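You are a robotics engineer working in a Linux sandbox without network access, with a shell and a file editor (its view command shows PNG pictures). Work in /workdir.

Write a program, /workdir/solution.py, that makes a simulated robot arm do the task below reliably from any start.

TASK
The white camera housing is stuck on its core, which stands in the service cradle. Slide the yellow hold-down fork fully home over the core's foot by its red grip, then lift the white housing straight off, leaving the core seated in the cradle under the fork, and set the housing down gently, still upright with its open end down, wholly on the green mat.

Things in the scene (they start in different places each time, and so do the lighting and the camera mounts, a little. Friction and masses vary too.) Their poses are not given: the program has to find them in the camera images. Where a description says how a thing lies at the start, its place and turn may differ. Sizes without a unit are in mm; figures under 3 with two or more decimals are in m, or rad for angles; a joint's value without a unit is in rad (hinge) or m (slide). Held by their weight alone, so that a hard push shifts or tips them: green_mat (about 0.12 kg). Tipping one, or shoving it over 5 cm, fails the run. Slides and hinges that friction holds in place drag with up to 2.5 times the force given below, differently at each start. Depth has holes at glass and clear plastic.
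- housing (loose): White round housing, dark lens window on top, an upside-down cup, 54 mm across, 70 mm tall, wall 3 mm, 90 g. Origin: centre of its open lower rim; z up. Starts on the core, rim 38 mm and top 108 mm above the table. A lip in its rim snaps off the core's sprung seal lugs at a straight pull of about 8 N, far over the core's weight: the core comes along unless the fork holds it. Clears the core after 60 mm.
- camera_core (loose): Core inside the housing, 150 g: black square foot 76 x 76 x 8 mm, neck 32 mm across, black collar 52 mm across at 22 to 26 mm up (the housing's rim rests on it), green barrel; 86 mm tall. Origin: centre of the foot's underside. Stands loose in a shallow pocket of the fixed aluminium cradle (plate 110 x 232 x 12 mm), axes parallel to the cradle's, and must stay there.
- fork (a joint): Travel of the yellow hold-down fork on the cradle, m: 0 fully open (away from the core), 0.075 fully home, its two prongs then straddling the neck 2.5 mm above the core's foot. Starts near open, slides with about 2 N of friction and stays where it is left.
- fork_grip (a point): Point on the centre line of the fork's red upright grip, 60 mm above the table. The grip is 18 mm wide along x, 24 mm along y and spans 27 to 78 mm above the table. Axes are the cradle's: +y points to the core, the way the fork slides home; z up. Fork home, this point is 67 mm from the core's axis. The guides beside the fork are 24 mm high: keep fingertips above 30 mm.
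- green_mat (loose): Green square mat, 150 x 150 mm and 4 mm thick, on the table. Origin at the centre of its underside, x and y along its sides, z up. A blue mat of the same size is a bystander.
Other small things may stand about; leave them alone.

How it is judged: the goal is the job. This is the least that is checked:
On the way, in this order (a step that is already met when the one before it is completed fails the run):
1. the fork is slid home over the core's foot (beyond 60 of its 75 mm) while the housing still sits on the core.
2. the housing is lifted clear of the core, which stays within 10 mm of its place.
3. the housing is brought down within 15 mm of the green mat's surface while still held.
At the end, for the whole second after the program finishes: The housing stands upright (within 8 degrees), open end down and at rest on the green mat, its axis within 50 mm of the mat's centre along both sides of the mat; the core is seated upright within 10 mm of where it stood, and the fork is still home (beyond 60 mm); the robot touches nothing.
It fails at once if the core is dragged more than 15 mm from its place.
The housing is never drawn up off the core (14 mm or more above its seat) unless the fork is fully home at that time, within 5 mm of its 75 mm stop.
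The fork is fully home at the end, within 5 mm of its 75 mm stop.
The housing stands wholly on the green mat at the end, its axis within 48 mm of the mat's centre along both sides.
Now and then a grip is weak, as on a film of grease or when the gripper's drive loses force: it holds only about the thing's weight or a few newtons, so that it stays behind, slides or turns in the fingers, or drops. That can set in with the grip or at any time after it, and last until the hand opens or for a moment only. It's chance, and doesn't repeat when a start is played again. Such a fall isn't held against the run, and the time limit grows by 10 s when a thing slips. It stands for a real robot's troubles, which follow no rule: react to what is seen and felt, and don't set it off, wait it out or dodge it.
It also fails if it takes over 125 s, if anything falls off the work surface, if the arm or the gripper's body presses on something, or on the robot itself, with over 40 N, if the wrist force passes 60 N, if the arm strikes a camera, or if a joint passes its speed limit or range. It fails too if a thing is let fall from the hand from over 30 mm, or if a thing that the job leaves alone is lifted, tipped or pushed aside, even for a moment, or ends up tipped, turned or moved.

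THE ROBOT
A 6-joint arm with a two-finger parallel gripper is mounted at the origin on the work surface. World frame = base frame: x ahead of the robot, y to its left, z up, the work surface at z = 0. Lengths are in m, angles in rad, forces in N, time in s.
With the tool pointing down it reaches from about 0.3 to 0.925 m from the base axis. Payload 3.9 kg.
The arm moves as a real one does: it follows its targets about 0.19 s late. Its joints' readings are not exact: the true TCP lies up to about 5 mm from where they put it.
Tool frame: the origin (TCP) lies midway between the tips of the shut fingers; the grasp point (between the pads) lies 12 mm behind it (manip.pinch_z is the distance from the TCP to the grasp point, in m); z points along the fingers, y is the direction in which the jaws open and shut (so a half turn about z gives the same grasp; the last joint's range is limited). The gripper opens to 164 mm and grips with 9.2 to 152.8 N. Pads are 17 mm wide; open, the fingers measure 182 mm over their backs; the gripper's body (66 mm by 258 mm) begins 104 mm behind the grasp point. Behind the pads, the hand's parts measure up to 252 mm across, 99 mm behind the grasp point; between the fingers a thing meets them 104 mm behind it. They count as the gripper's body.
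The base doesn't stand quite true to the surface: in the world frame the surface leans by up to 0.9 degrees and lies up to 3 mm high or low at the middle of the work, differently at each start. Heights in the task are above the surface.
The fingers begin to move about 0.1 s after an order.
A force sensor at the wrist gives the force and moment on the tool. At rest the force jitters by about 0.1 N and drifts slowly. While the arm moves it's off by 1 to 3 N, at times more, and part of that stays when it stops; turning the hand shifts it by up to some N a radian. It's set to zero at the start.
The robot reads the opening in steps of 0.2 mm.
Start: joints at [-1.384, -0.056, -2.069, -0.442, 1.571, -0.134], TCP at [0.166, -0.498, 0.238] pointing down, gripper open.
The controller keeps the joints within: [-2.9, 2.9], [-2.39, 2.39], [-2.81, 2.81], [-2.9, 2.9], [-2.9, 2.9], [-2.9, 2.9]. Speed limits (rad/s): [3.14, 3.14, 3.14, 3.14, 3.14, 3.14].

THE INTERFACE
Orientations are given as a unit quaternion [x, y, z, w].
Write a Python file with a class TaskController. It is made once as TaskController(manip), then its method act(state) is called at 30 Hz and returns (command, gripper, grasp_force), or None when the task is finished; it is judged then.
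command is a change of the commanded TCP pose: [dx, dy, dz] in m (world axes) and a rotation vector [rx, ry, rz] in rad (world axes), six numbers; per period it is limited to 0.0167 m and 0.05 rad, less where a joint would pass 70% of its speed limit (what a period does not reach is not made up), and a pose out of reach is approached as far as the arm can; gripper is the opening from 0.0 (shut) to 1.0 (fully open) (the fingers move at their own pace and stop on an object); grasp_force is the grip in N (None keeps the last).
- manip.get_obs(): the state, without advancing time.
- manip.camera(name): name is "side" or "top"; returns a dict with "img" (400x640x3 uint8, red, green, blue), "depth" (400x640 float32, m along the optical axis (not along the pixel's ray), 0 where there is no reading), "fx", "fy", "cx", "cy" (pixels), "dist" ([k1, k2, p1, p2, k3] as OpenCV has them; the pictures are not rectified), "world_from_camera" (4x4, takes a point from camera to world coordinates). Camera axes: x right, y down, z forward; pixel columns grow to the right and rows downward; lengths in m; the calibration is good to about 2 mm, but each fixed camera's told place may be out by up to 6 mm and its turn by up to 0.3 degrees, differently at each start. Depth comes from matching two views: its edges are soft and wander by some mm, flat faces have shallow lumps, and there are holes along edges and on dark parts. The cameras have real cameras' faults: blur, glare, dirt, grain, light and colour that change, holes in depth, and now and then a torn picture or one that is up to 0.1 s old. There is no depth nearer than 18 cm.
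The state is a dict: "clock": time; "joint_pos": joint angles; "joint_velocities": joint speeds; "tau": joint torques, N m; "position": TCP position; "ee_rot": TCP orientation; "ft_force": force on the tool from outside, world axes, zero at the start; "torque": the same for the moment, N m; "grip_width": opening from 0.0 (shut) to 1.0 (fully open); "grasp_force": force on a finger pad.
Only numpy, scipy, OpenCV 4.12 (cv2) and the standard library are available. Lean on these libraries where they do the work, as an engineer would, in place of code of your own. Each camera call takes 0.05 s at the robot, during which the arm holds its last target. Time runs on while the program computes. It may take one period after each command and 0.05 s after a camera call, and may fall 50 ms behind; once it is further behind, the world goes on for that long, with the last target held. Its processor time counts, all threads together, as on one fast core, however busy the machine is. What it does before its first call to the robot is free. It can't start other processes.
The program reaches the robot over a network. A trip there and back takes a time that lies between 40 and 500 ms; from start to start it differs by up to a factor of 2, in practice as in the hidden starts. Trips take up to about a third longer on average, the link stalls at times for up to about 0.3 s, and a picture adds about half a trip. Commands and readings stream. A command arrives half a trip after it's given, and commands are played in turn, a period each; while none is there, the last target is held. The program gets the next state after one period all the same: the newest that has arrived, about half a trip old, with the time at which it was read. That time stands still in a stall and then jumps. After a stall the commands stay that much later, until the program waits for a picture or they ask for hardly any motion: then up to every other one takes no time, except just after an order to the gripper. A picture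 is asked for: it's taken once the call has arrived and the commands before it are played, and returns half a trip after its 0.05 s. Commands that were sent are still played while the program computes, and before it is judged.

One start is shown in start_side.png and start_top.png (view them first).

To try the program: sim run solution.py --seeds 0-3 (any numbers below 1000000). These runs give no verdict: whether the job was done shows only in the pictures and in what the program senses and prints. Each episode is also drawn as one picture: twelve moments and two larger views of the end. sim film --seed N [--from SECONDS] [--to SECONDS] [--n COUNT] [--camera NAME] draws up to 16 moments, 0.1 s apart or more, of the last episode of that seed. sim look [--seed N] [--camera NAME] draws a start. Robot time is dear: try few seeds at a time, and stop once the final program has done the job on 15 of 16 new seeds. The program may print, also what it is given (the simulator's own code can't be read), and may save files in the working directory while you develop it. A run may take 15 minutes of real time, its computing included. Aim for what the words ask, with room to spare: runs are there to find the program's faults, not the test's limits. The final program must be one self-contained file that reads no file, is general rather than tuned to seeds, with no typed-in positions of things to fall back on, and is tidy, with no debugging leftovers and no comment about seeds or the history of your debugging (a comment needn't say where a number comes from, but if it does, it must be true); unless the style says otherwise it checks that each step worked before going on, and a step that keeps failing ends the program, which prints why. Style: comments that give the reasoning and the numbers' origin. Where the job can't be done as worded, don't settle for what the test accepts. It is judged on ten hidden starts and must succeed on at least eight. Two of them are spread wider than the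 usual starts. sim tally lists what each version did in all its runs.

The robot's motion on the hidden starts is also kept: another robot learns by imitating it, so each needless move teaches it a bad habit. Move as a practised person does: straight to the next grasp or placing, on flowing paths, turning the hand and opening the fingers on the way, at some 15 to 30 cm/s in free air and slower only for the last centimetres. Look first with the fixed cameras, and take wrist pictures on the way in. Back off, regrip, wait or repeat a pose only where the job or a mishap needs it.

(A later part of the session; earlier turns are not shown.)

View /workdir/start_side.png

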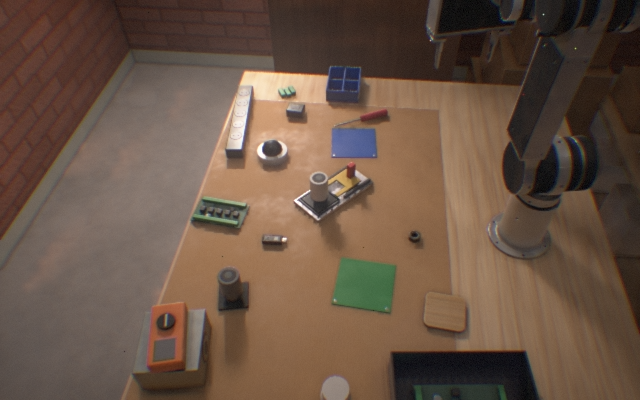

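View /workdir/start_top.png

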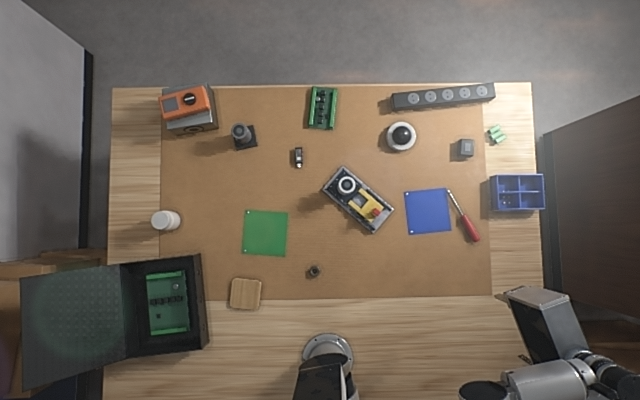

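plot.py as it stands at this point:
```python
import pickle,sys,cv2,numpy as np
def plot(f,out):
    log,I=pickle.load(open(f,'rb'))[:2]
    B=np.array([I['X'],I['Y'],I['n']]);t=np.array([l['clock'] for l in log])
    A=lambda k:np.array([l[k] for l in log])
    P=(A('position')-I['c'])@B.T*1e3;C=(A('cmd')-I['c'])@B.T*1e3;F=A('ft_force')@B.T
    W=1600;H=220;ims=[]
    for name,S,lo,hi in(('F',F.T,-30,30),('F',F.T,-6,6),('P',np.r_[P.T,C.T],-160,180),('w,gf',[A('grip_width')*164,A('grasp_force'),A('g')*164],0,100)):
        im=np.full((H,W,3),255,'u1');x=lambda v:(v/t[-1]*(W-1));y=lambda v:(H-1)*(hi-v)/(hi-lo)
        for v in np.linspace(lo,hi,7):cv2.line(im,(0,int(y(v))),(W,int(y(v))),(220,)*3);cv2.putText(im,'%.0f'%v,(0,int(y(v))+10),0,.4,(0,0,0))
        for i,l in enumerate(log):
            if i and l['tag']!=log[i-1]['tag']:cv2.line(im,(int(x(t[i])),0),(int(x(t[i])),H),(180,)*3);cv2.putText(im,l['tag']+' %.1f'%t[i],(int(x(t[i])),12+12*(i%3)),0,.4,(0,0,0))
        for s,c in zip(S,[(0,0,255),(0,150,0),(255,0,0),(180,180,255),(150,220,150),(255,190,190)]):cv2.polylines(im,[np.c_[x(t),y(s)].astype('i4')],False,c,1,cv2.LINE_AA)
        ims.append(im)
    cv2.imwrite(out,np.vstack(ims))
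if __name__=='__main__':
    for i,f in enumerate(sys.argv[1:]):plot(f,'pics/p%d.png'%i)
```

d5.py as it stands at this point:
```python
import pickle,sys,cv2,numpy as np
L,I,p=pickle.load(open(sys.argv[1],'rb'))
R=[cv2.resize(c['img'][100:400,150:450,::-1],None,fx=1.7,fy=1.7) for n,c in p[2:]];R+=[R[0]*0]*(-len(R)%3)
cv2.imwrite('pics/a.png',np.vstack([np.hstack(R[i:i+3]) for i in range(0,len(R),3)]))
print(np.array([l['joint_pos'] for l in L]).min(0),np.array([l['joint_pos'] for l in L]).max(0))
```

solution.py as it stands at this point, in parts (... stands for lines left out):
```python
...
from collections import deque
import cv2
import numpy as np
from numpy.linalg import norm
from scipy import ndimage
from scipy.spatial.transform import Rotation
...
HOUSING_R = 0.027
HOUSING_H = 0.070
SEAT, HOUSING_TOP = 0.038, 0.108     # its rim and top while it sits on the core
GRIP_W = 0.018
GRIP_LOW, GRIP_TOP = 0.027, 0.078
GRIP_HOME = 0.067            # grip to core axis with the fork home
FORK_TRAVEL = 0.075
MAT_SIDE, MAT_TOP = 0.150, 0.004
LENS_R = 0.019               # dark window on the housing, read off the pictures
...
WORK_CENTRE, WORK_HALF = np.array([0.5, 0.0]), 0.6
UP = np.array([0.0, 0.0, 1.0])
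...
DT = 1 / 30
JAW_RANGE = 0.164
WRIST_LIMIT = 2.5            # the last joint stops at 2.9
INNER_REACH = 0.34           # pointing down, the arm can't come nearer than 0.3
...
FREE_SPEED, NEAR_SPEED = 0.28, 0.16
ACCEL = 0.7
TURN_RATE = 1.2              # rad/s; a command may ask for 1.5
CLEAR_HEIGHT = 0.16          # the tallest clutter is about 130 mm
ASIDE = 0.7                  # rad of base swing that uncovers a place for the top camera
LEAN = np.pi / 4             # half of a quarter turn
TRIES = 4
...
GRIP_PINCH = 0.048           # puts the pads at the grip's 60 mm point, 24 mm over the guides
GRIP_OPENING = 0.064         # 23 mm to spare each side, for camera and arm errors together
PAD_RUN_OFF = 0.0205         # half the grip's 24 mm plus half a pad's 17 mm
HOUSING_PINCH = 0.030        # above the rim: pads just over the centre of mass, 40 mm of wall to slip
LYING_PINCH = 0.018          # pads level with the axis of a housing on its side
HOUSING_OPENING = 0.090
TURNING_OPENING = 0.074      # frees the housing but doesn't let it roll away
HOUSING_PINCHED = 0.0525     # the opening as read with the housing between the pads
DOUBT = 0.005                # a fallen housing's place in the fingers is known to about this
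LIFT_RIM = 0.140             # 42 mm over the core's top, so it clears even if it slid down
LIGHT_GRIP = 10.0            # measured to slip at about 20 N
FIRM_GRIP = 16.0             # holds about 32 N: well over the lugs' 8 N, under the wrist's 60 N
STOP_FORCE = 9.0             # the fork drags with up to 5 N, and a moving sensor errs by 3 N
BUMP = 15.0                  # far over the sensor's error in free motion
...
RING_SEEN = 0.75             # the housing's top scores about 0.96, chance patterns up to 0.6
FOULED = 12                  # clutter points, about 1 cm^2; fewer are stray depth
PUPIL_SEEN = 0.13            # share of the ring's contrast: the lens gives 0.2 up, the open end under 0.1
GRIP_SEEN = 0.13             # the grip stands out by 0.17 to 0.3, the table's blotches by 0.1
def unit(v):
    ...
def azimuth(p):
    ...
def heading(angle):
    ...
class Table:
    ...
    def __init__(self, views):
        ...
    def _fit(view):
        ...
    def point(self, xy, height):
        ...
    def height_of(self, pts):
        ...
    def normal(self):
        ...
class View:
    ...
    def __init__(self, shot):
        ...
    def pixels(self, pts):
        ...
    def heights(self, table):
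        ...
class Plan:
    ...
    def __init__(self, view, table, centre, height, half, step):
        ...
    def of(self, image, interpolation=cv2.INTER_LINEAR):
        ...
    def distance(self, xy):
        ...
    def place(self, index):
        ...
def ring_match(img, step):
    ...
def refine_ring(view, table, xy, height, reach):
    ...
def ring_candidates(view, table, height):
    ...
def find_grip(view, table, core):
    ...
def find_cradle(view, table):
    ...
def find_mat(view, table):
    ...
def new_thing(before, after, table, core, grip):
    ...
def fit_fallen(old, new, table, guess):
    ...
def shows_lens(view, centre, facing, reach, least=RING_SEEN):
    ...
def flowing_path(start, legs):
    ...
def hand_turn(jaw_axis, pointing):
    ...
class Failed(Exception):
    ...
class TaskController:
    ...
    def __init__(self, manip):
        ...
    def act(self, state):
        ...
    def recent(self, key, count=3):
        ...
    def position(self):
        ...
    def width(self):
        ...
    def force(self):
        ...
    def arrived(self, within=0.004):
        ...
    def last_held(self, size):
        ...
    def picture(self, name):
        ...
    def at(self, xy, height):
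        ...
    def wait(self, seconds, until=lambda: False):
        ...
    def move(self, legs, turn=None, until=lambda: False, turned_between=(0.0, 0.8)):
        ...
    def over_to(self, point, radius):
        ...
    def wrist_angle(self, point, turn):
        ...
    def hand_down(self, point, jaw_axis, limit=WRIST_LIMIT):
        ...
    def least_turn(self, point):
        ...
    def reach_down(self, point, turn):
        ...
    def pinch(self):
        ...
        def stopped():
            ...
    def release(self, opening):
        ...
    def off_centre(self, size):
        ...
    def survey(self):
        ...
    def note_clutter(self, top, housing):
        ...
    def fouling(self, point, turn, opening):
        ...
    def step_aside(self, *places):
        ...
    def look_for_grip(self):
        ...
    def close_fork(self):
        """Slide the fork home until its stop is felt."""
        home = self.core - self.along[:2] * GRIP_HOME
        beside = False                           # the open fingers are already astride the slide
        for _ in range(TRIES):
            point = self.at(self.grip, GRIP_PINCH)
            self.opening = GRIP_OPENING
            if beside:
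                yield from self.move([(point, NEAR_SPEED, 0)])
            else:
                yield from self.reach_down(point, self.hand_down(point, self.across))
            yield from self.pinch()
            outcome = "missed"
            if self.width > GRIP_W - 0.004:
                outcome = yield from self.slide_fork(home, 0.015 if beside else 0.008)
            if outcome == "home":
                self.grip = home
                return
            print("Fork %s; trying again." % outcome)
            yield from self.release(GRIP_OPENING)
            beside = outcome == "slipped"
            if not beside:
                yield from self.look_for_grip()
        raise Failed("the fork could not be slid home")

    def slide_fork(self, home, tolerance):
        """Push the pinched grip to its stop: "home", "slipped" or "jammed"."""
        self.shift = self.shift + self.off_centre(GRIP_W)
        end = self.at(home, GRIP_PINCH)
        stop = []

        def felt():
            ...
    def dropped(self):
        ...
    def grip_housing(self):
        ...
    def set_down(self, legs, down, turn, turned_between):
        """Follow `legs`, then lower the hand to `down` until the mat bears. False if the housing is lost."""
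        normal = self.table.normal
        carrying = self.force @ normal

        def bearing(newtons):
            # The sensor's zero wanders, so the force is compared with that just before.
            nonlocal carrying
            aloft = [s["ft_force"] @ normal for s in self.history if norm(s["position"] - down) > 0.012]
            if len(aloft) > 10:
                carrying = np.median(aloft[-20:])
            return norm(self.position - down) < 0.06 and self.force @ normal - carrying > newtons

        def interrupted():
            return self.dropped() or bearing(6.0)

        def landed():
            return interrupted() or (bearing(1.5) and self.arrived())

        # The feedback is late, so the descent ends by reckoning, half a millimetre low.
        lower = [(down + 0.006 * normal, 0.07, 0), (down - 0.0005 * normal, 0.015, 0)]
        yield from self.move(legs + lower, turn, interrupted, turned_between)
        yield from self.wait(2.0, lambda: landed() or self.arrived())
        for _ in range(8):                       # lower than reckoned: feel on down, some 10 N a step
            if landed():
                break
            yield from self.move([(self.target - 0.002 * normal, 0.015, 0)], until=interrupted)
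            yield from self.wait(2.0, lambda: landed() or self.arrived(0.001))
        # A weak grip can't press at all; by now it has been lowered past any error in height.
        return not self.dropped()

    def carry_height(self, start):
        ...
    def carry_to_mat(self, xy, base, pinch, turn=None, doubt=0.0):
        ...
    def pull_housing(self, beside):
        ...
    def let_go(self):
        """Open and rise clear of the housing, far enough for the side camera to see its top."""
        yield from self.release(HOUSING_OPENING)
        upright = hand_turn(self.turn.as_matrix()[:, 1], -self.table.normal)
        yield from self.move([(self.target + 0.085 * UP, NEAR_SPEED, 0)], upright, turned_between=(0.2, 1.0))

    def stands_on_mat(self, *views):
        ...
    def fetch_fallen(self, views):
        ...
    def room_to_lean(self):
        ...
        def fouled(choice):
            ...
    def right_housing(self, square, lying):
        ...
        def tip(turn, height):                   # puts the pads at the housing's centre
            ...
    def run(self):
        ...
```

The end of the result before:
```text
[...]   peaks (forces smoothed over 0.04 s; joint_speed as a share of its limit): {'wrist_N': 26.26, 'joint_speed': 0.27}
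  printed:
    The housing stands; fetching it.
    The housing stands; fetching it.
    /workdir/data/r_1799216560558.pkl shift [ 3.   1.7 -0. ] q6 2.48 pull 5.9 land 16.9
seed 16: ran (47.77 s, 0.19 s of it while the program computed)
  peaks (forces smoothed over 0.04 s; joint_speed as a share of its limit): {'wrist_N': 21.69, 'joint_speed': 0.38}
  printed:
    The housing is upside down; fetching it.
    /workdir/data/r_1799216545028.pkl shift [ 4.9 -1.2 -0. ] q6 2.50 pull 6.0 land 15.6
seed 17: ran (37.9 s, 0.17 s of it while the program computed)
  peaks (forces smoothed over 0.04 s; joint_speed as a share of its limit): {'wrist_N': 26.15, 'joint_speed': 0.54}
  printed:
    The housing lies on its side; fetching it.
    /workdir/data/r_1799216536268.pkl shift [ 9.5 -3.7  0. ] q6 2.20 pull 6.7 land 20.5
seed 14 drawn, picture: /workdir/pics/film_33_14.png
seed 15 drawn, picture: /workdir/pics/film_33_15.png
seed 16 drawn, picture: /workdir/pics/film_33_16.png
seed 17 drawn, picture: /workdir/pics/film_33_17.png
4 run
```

```bash
cd /workdir; python3 plot.py data/r_1799216560558.pkl data/r_1799216536268.pkl; python3 d5.py data/r_1799216560558.pkl; sim film --seed 14 --from 24 --to 48 --n 16
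```

View /workdir/pics/p0.png

View /workdir/pics/a.png

View /workdir/pics/film_33_14.png

View /workdir/pics/film_33_17.png

```text
[-1.38420027 -0.36185406 -2.33581733 -1.16413872  1.57077532 -0.13420435] [ 1.186134    0.42894884 -2.06953865 -0.21578534  1.58226455  2.47851983]
picture: /workdir/pics/part_1_14.png
```

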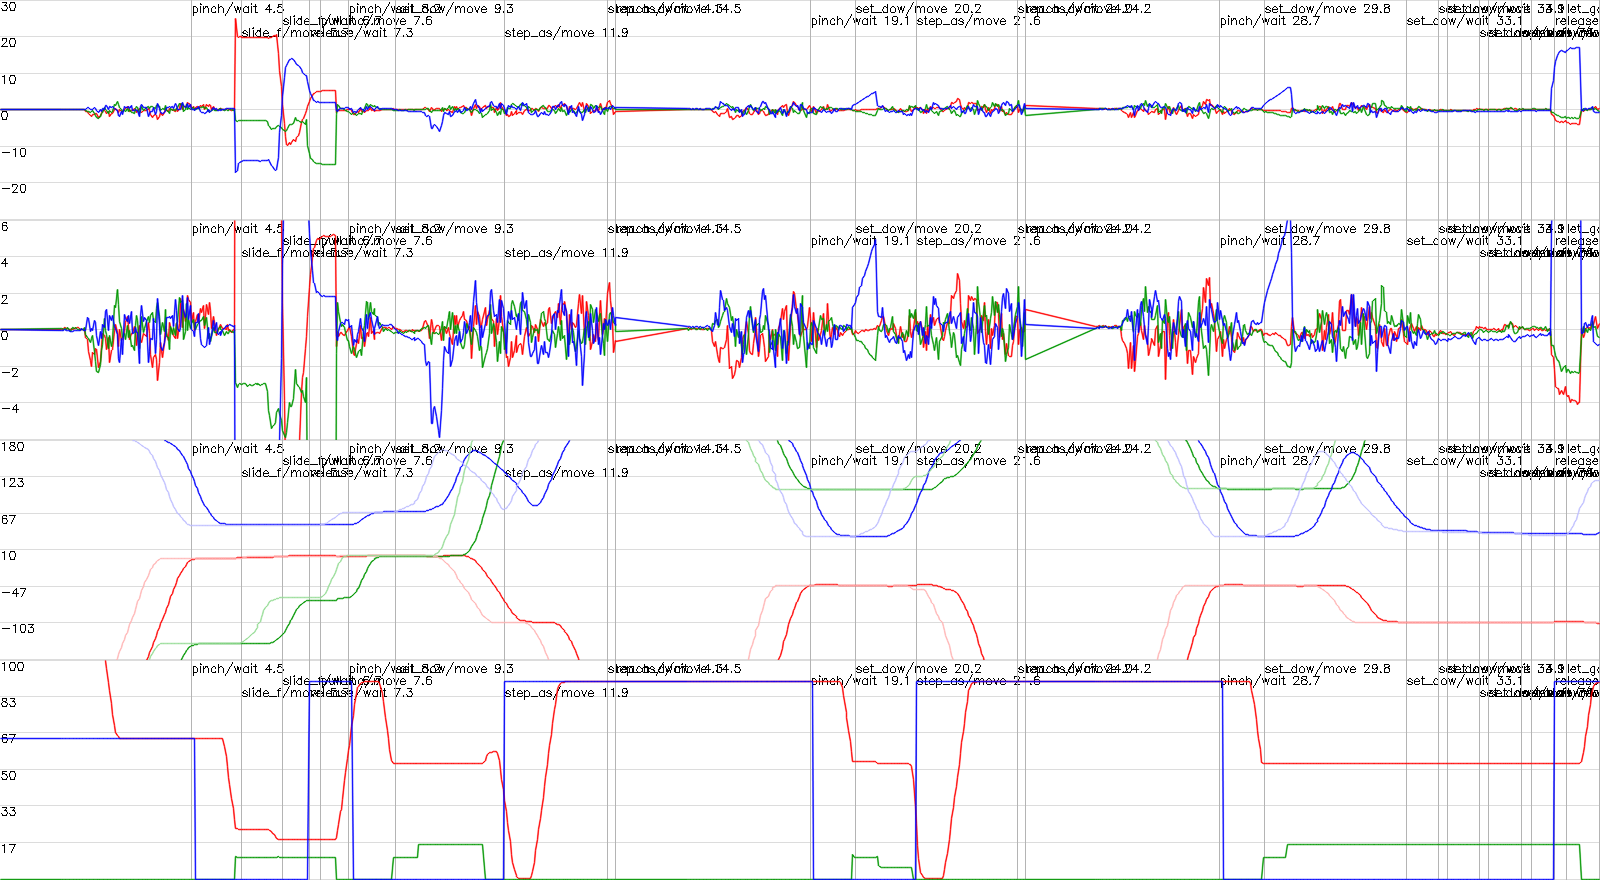

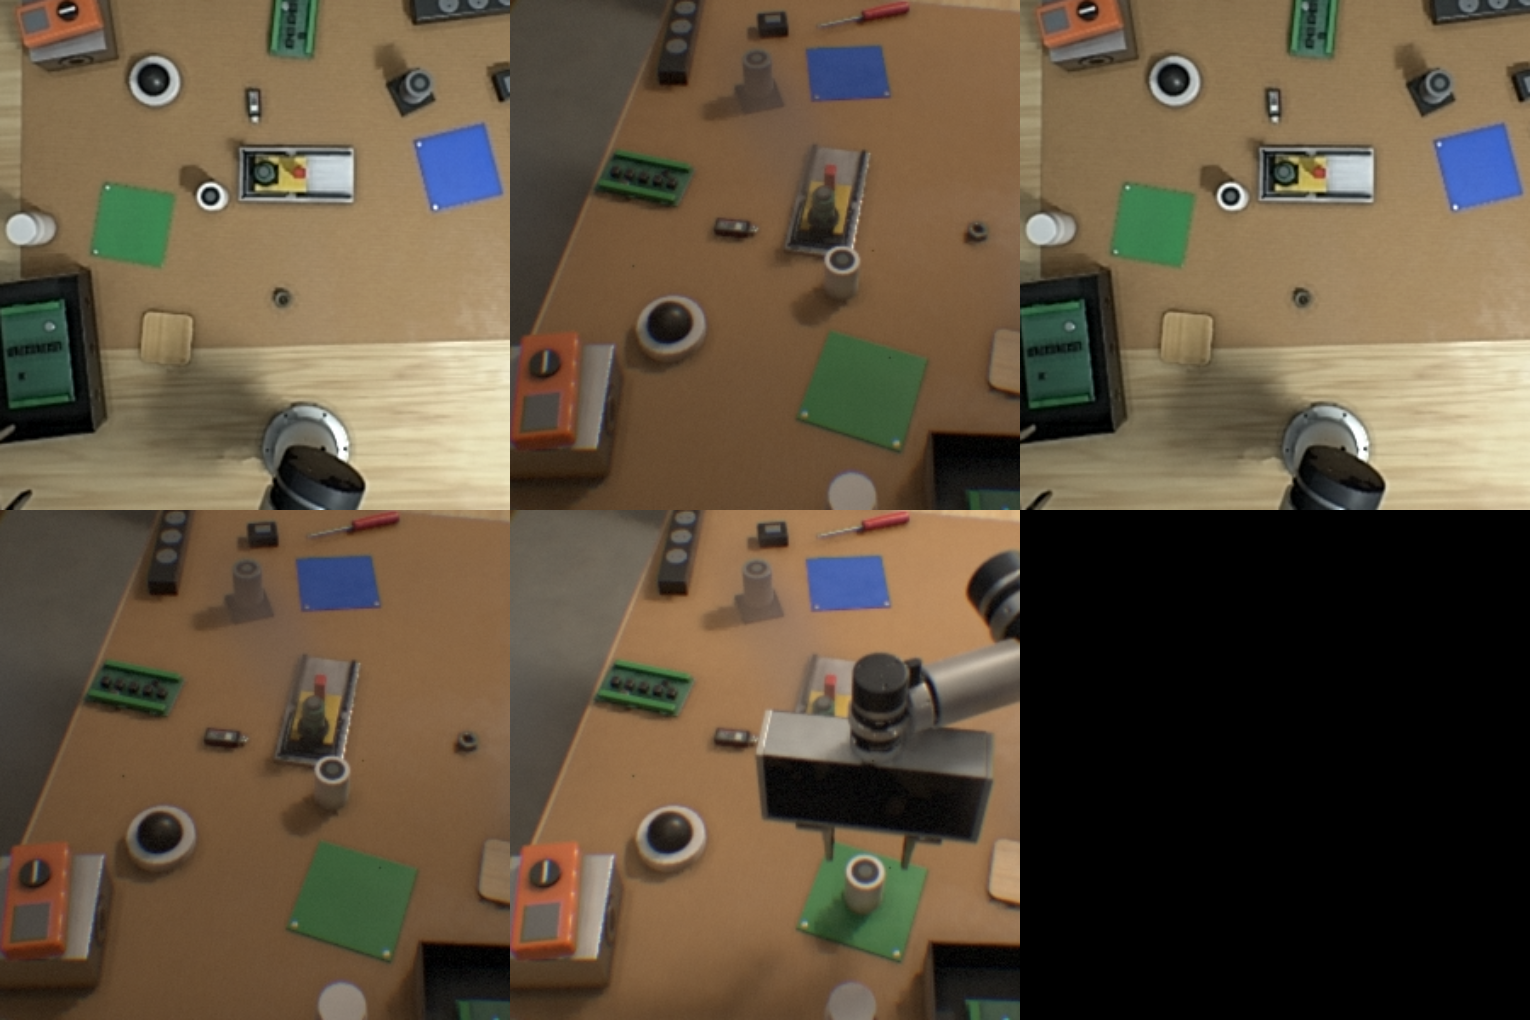

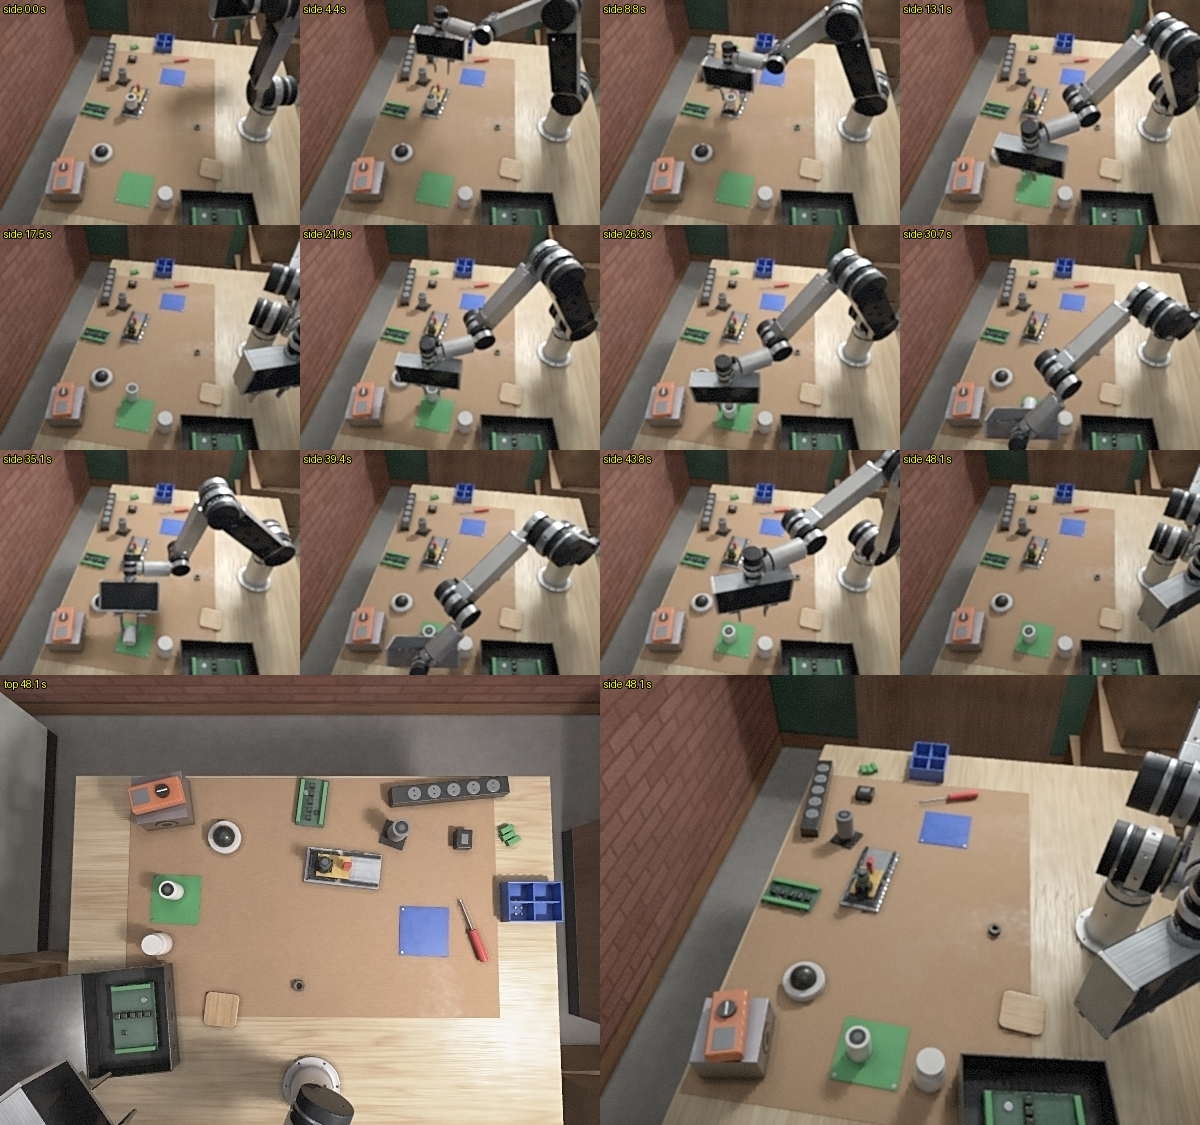

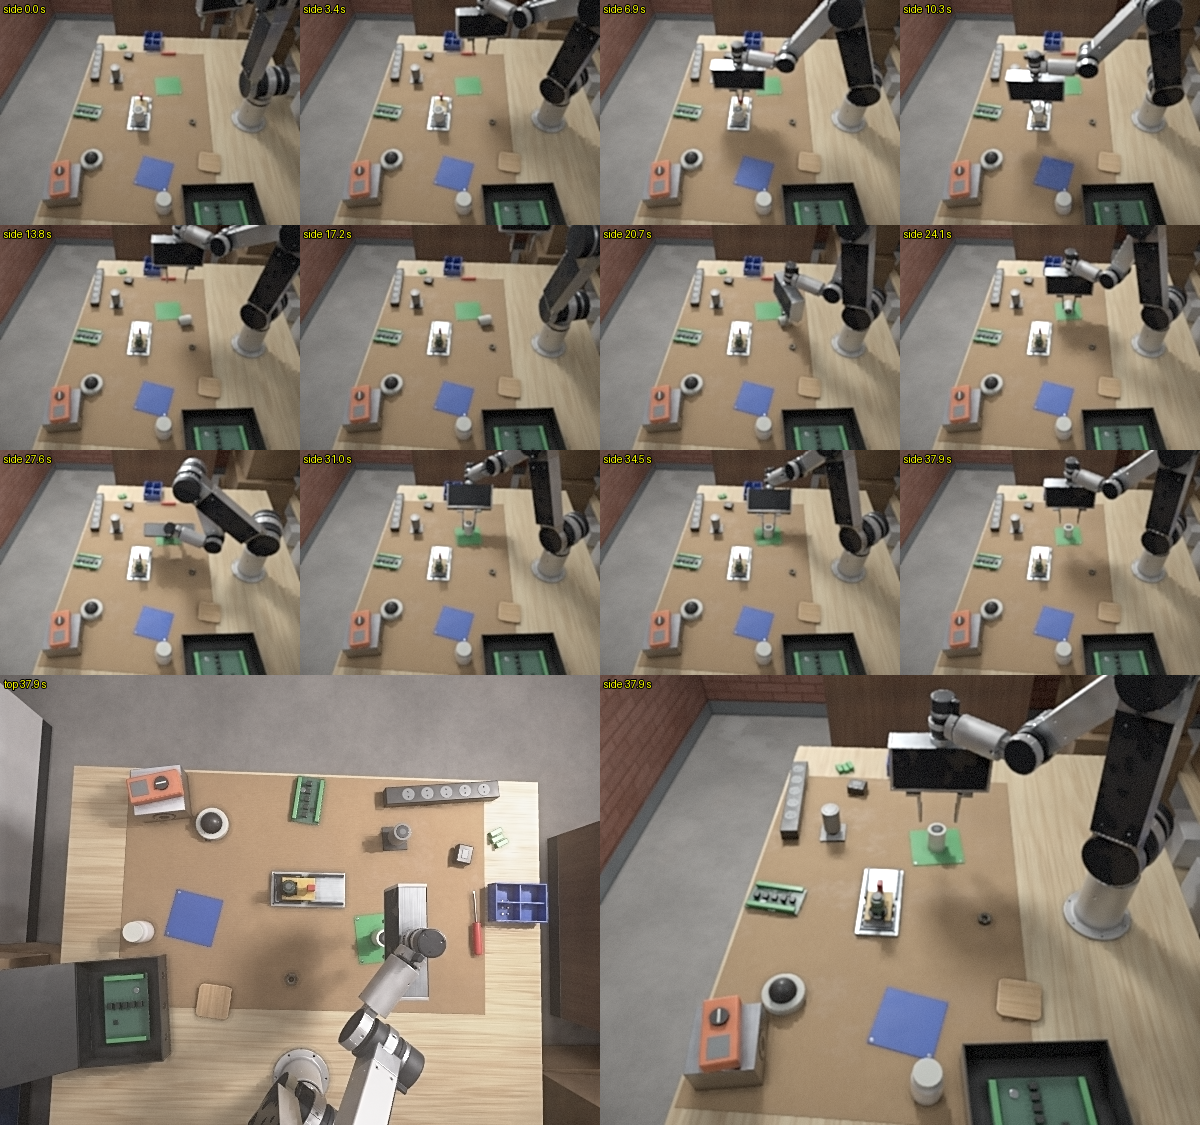

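```bash
cd /workdir; python3 d5.py data/r_1799216536268.pkl; python3 d5.py data/r_1799216558806.pkl; python3 - <<'E'
s=open('solution.py').read()
def rep(a,b,n=1):
    global s
    assert s.count(a)==n,(s.count(a),a);s=s.replace(a,b)
rep('''"""Open and rise clear of the housing, far enough for the side camera to see its top."""''','''"""Open, rise clear of the housing and veer off so that the side camera sees its top."""''')
rep('''        yield from self.move([(self.target + 0.085 * UP, NEAR_SPEED, 0)], upright, turned_between=(0.2, 1.0))
''','''        clear = self.target + 0.075 * UP         # the fingertips pass its top after 40 mm
        away = heading(azimuth(self.target - self.first_views[1].origin))
        legs = [(clear, FREE_SPEED, 0.025), (clear + 0.03 * UP + 0.05 * away, FREE_SPEED, 0)]
        yield from self.move(legs, upright, turned_between=(0.1, 0.8))
''')
rep('''range(8):                       # lower than reckoned: feel on down, some 10 N a step''','''range(10):                      # lower than reckoned: feel on down; the arm gives 5 to 8 N/mm''')
rep("self.target - 0.002 * normal, 0.015, 0","self.target - 0.0015 * normal, 0.015, 0")
rep("landed() or self.arrived(0.001))","landed() or self.arrived(0.0008))")
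open('solution.py','w').write(s)
E
cat > slip_tail.py <<'E'
_T2=TaskController
class TaskController(_T2):
    def hook(s,r,names):
        if r is None:return r
        mode=int(s.core[0]*1e4/7)%3 if hasattr(s,'core') else 0
        if 'slide_fork' in names:
            s.k=getattr(s,'k',0)+1
            if s.k==1:print('mode',mode)
            a,b=[(5,19),(24,40),(14,19)][mode]
            if a<=s.k<b:return r[0],0.023/JAW_RANGE,r[2]
        if 'set_down' in names:
            s.j=getattr(s,'j',0)+1
            if s.j<24 and mode!=1:return r[0],0.057/JAW_RANGE,r[2]
        return r
E
mv data/r_* data/drop2; cat solution.py dbg_tail.py slip_tail.py > slip.py; sim run slip.py --seeds 20-24
```

View /workdir/pics/a.png

```text
[-1.38420075 -0.46438069 -2.80485508 -2.2298145   0.82989427 -0.13420291] [-0.03770694  0.97507205 -1.86375708 -0.06687228  2.01386371  2.19972225]
[-1.38420376 -0.30127624 -2.16064349 -1.38600262  0.95440408 -0.13420311] [ 1.20403631  0.91619281 -1.16077894  0.06795267  2.342606    2.45306357]
seed 20: ran (21.71 s, 0.08 s of it while the program computed)
  peaks (forces smoothed over 0.04 s; joint_speed as a share of its limit): {'wrist_N': 18.9, 'joint_speed': 0.32}
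  printed:
    mode 1
    Fork slipped; trying again.
    /workdir/data/r_1799216693441.pkl shift [ 2.5  1.7 -0. ] q6 1.73 pull 6.9 land 10.6
seed 21: ran (23.02 s, 0.08 s of it while the program computed)
  peaks (forces smoothed over 0.04 s; joint_speed as a share of its limit): {'wrist_N': 25.51, 'joint_speed': 0.46}
  printed:
    mode 1
    Fork slipped; trying again.
    /workdir/data/r_1799216696027.pkl shift [-2.5 -4.4 -0. ] q6 2.54 pull 6.5 land 13.3
seed 22: ran (25.22 s, 0.08 s of it while the program computed)
  peaks (forces smoothed over 0.04 s; joint_speed as a share of its limit): {'wrist_N': 24.15, 'joint_speed': 0.18}
  printed:
    mode 2
    Fork slipped; trying again.
    The housing slipped and stayed on the core; gripping it again.
    /workdir/data/r_1799216702306.pkl shift [ 6.1  2.3 -0. ] q6 1.74 pull 7.4 land 12.0
seed 23: ran (29.24 s, 0.11 s of it while the program computed)
  peaks (forces smoothed over 0.04 s; joint_speed as a share of its limit): {'wrist_N': 25.23, 'joint_speed': 0.38}
  printed:
    mode 0
    Fork slipped; trying again.
    Fork slipped; trying again.
    The housing slipped and stayed on the core; gripping it again.
    /workdir/data/r_1799216712892.pkl shift [ 0.4 -0.   0. ] q6 2.43 pull 6.7 land 15.0
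seed 24: ran (31.56 s, 0.07 s of it while the program computed)
  peaks (forces smoothed over 0.04 s; joint_speed as a share of its limit): {'wrist_N': 21.21, 'joint_speed': 0.31}
  printed:
    mode 0
    Fork slipped; trying again.
    Fork missed; trying again.
    The housing slipped and stayed on the core; gripping it again.
    /workdir/data/r_1799216761809.pkl shift [ 6.  -5.5  0. ] q6 1.68 pull 6.4 land 7.4
seed 20 drawn, picture: /workdir/pics/film_38_20.png
seed 21 drawn, picture: /workdir/pics/film_38_21.png
seed 22 drawn, picture: /workdir/pics/film_38_22.png
seed 23 drawn, picture: /workdir/pics/film_38_23.png
seed 24 drawn, picture: /workdir/pics/film_38_24.png
5 run
```

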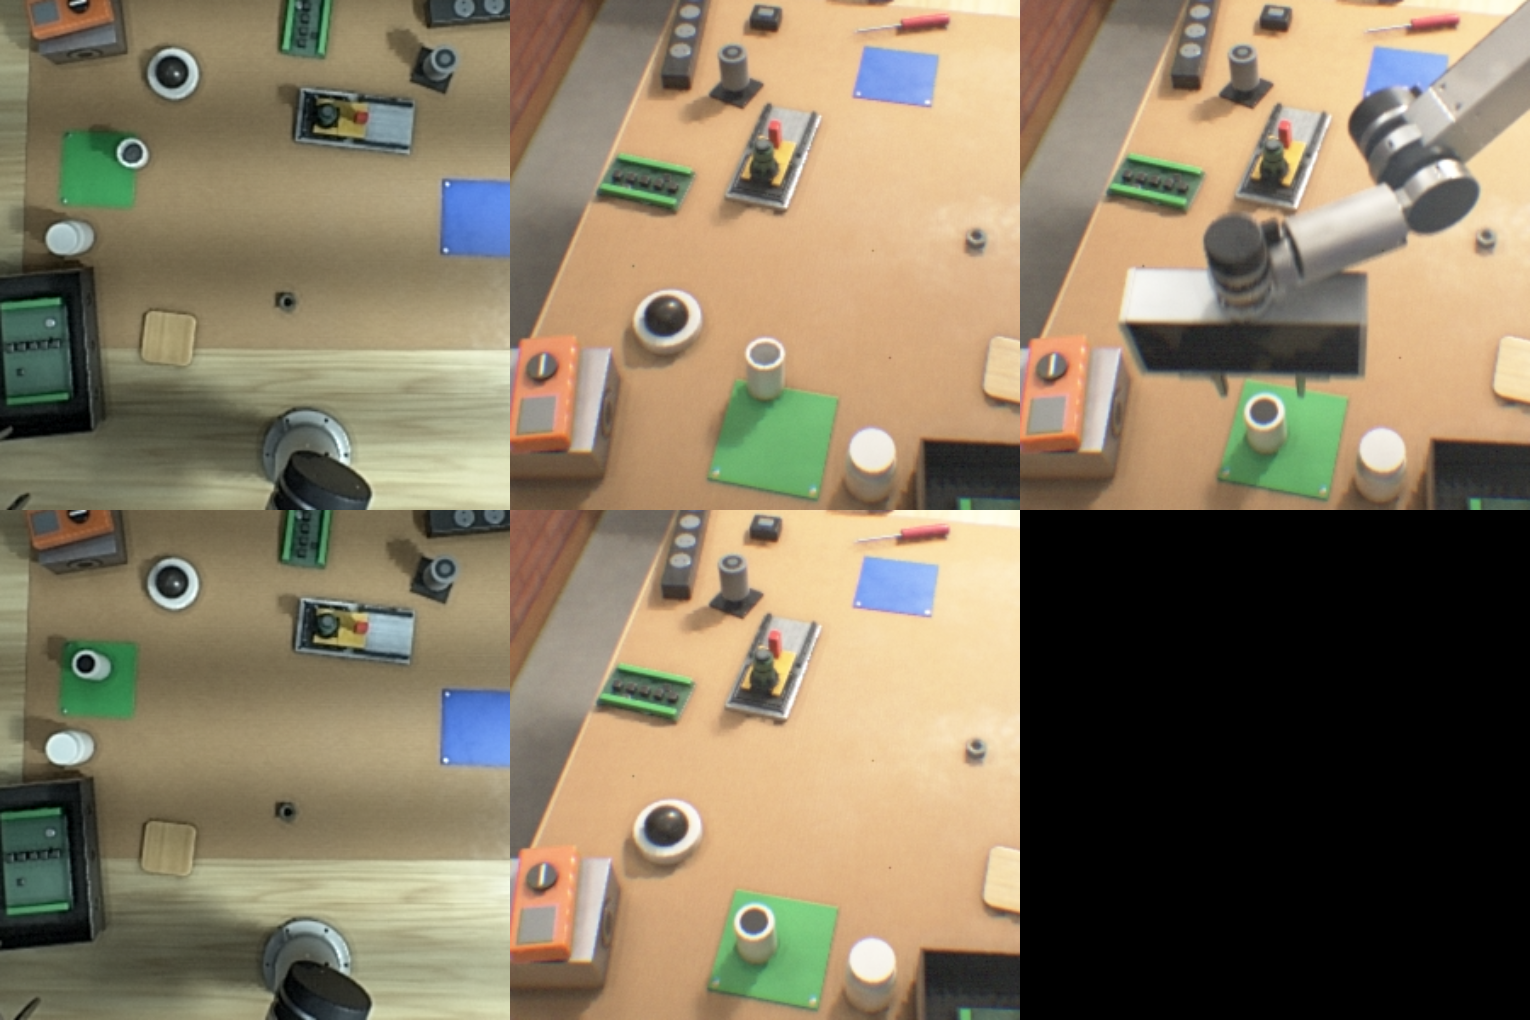

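```bash
cd /workdir; cat > d7.py <<'E'
import pickle,glob
from solution import *
R=[]
def face(view,centre,reach=.02):
    step=.001;u=np.array([1.,0,0]);edge=27;n=edge+round(reach/step)
    a,b=np.mgrid[-n:n+1,-n:n+1][...,None]*step;mp=view.pixels(centre+a*u+b*np.cross(UP,u))
    f=cv2.remap(view.grey,mp,None,cv2.INTER_CUBIC)
    _,sc,_,(j,i)=cv2.minMaxLoc(ring_match(f,step)[27:-27,27:-27])
    r=np.hypot(a-a[i+edge,0],b-b[0,j+edge])[...,0]
    p,w,g=(np.median(f[np.abs(r-at)<.001]) for at in(.003,.014,.023))
    h=cv2.remap(view.heights(T),mp,None,0)
    prof=[int(np.median(f[np.abs(r-at*.001)<.001])) for at in range(1,30,2)]
    im=cv2.resize(cv2.cvtColor(np.clip(f,0,255).astype('u1'),8),(200,200));cv2.putText(im,'%.2f %.2f %.0f'%(sc,(p-w)/(g-w),np.nanmedian(h[r<.012])*1e3),(2,14),0,.5,(0,0,255));print(prof);return im
L,I,p=pickle.load(open('data/drop2/r_1799216558806.pkl','rb'));V=[View(c) for n,c in p];T=Table(V[:2])
for k in(0,1):R.append(face(V[k],T.point(I['core'],.108)))
for k in(2,3):R.append(face(V[k],T.point([.56,.345],.072)))
for k in(4,5,6):R.append(face(V[k],T.point(I['mat'],.074),.04))
for f in sorted(glob.glob('data/drop2/r_*')+glob.glob('data/r_*')):
    L,I,p=pickle.load(open(f,'rb'));T=Table([View(c) for n,c in p[:2]]);R.append(face(View(p[-1][1]),T.point(I['mat'],.074),.04))
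R+=[R[0]*0]*(-len(R)%7);cv2.imwrite('pics/a.png',np.vstack([np.hstack(R[i:i+7]) for i in range(0,len(R),7)]))
E
python3 d7.py; python3 plot.py data/r_1799216712892.pkl data/r_1799216761809.pkl
```

View /workdir/pics/a.png

View /workdir/pics/p0.png

View /workdir/pics/p1.png

```text
[106, 108, 110, 102, 79, 51, 23, 27, 86, 184, 248, 258, 232, 160, 85]
[118, 118, 117, 112, 97, 84, 79, 87, 118, 176, 222, 229, 208, 169, 142]
[75, 75, 76, 77, 75, 71, 61, 52, 64, 112, 163, 208, 211, 190, 139]
[169, 169, 169, 168, 167, 168, 167, 167, 168, 168, 168, 169, 169, 168, 167]
[96, 97, 97, 97, 96, 96, 97, 101, 127, 185, 225, 230, 213, 176, 149]
[29, 31, 32, 31, 26, 16, 2, 11, 59, 132, 181, 187, 170, 117, 68]
[98, 98, 97, 97, 97, 98, 97, 100, 124, 189, 235, 237, 218, 178, 152]
[72, 74, 74, 74, 77, 77, 80, 83, 84, 85, 86, 88, 89, 90, 93]
[109, 108, 107, 99, 82, 70, 68, 80, 103, 136, 161, 168, 160, 143, 128]
[151, 151, 152, 146, 129, 113, 108, 111, 132, 179, 217, 223, 208, 172, 150]
[76, 75, 75, 72, 61, 53, 51, 54, 70, 103, 133, 141, 125, 98, 84]
[99, 99, 100, 96, 92, 86, 84, 90, 109, 134, 156, 158, 146, 128, 116]
[61, 62, 62, 61, 61, 62, 62, 65, 85, 133, 173, 180, 162, 126, 100]
[98, 98, 97, 97, 97, 98, 97, 100, 124, 189, 235, 237, 218, 178, 152]
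[93, 94, 94, 90, 79, 69, 67, 70, 91, 138, 173, 174, 153, 118, 99]
[139, 138, 137, 133, 128, 124, 124, 131, 144, 162, 183, 187, 166, 142, 118]
[87, 86, 86, 84, 74, 66, 62, 63, 80, 119, 150, 153, 134, 105, 91]
[88, 87, 87, 83, 73, 66, 64, 67, 84, 124, 157, 160, 143, 114, 97]
[101, 101, 101, 99, 91, 85, 83, 84, 101, 137, 169, 176, 158, 128, 114]
[130, 130, 129, 127, 124, 123, 123, 125, 136, 153, 170, 173, 159, 140, 127]
```

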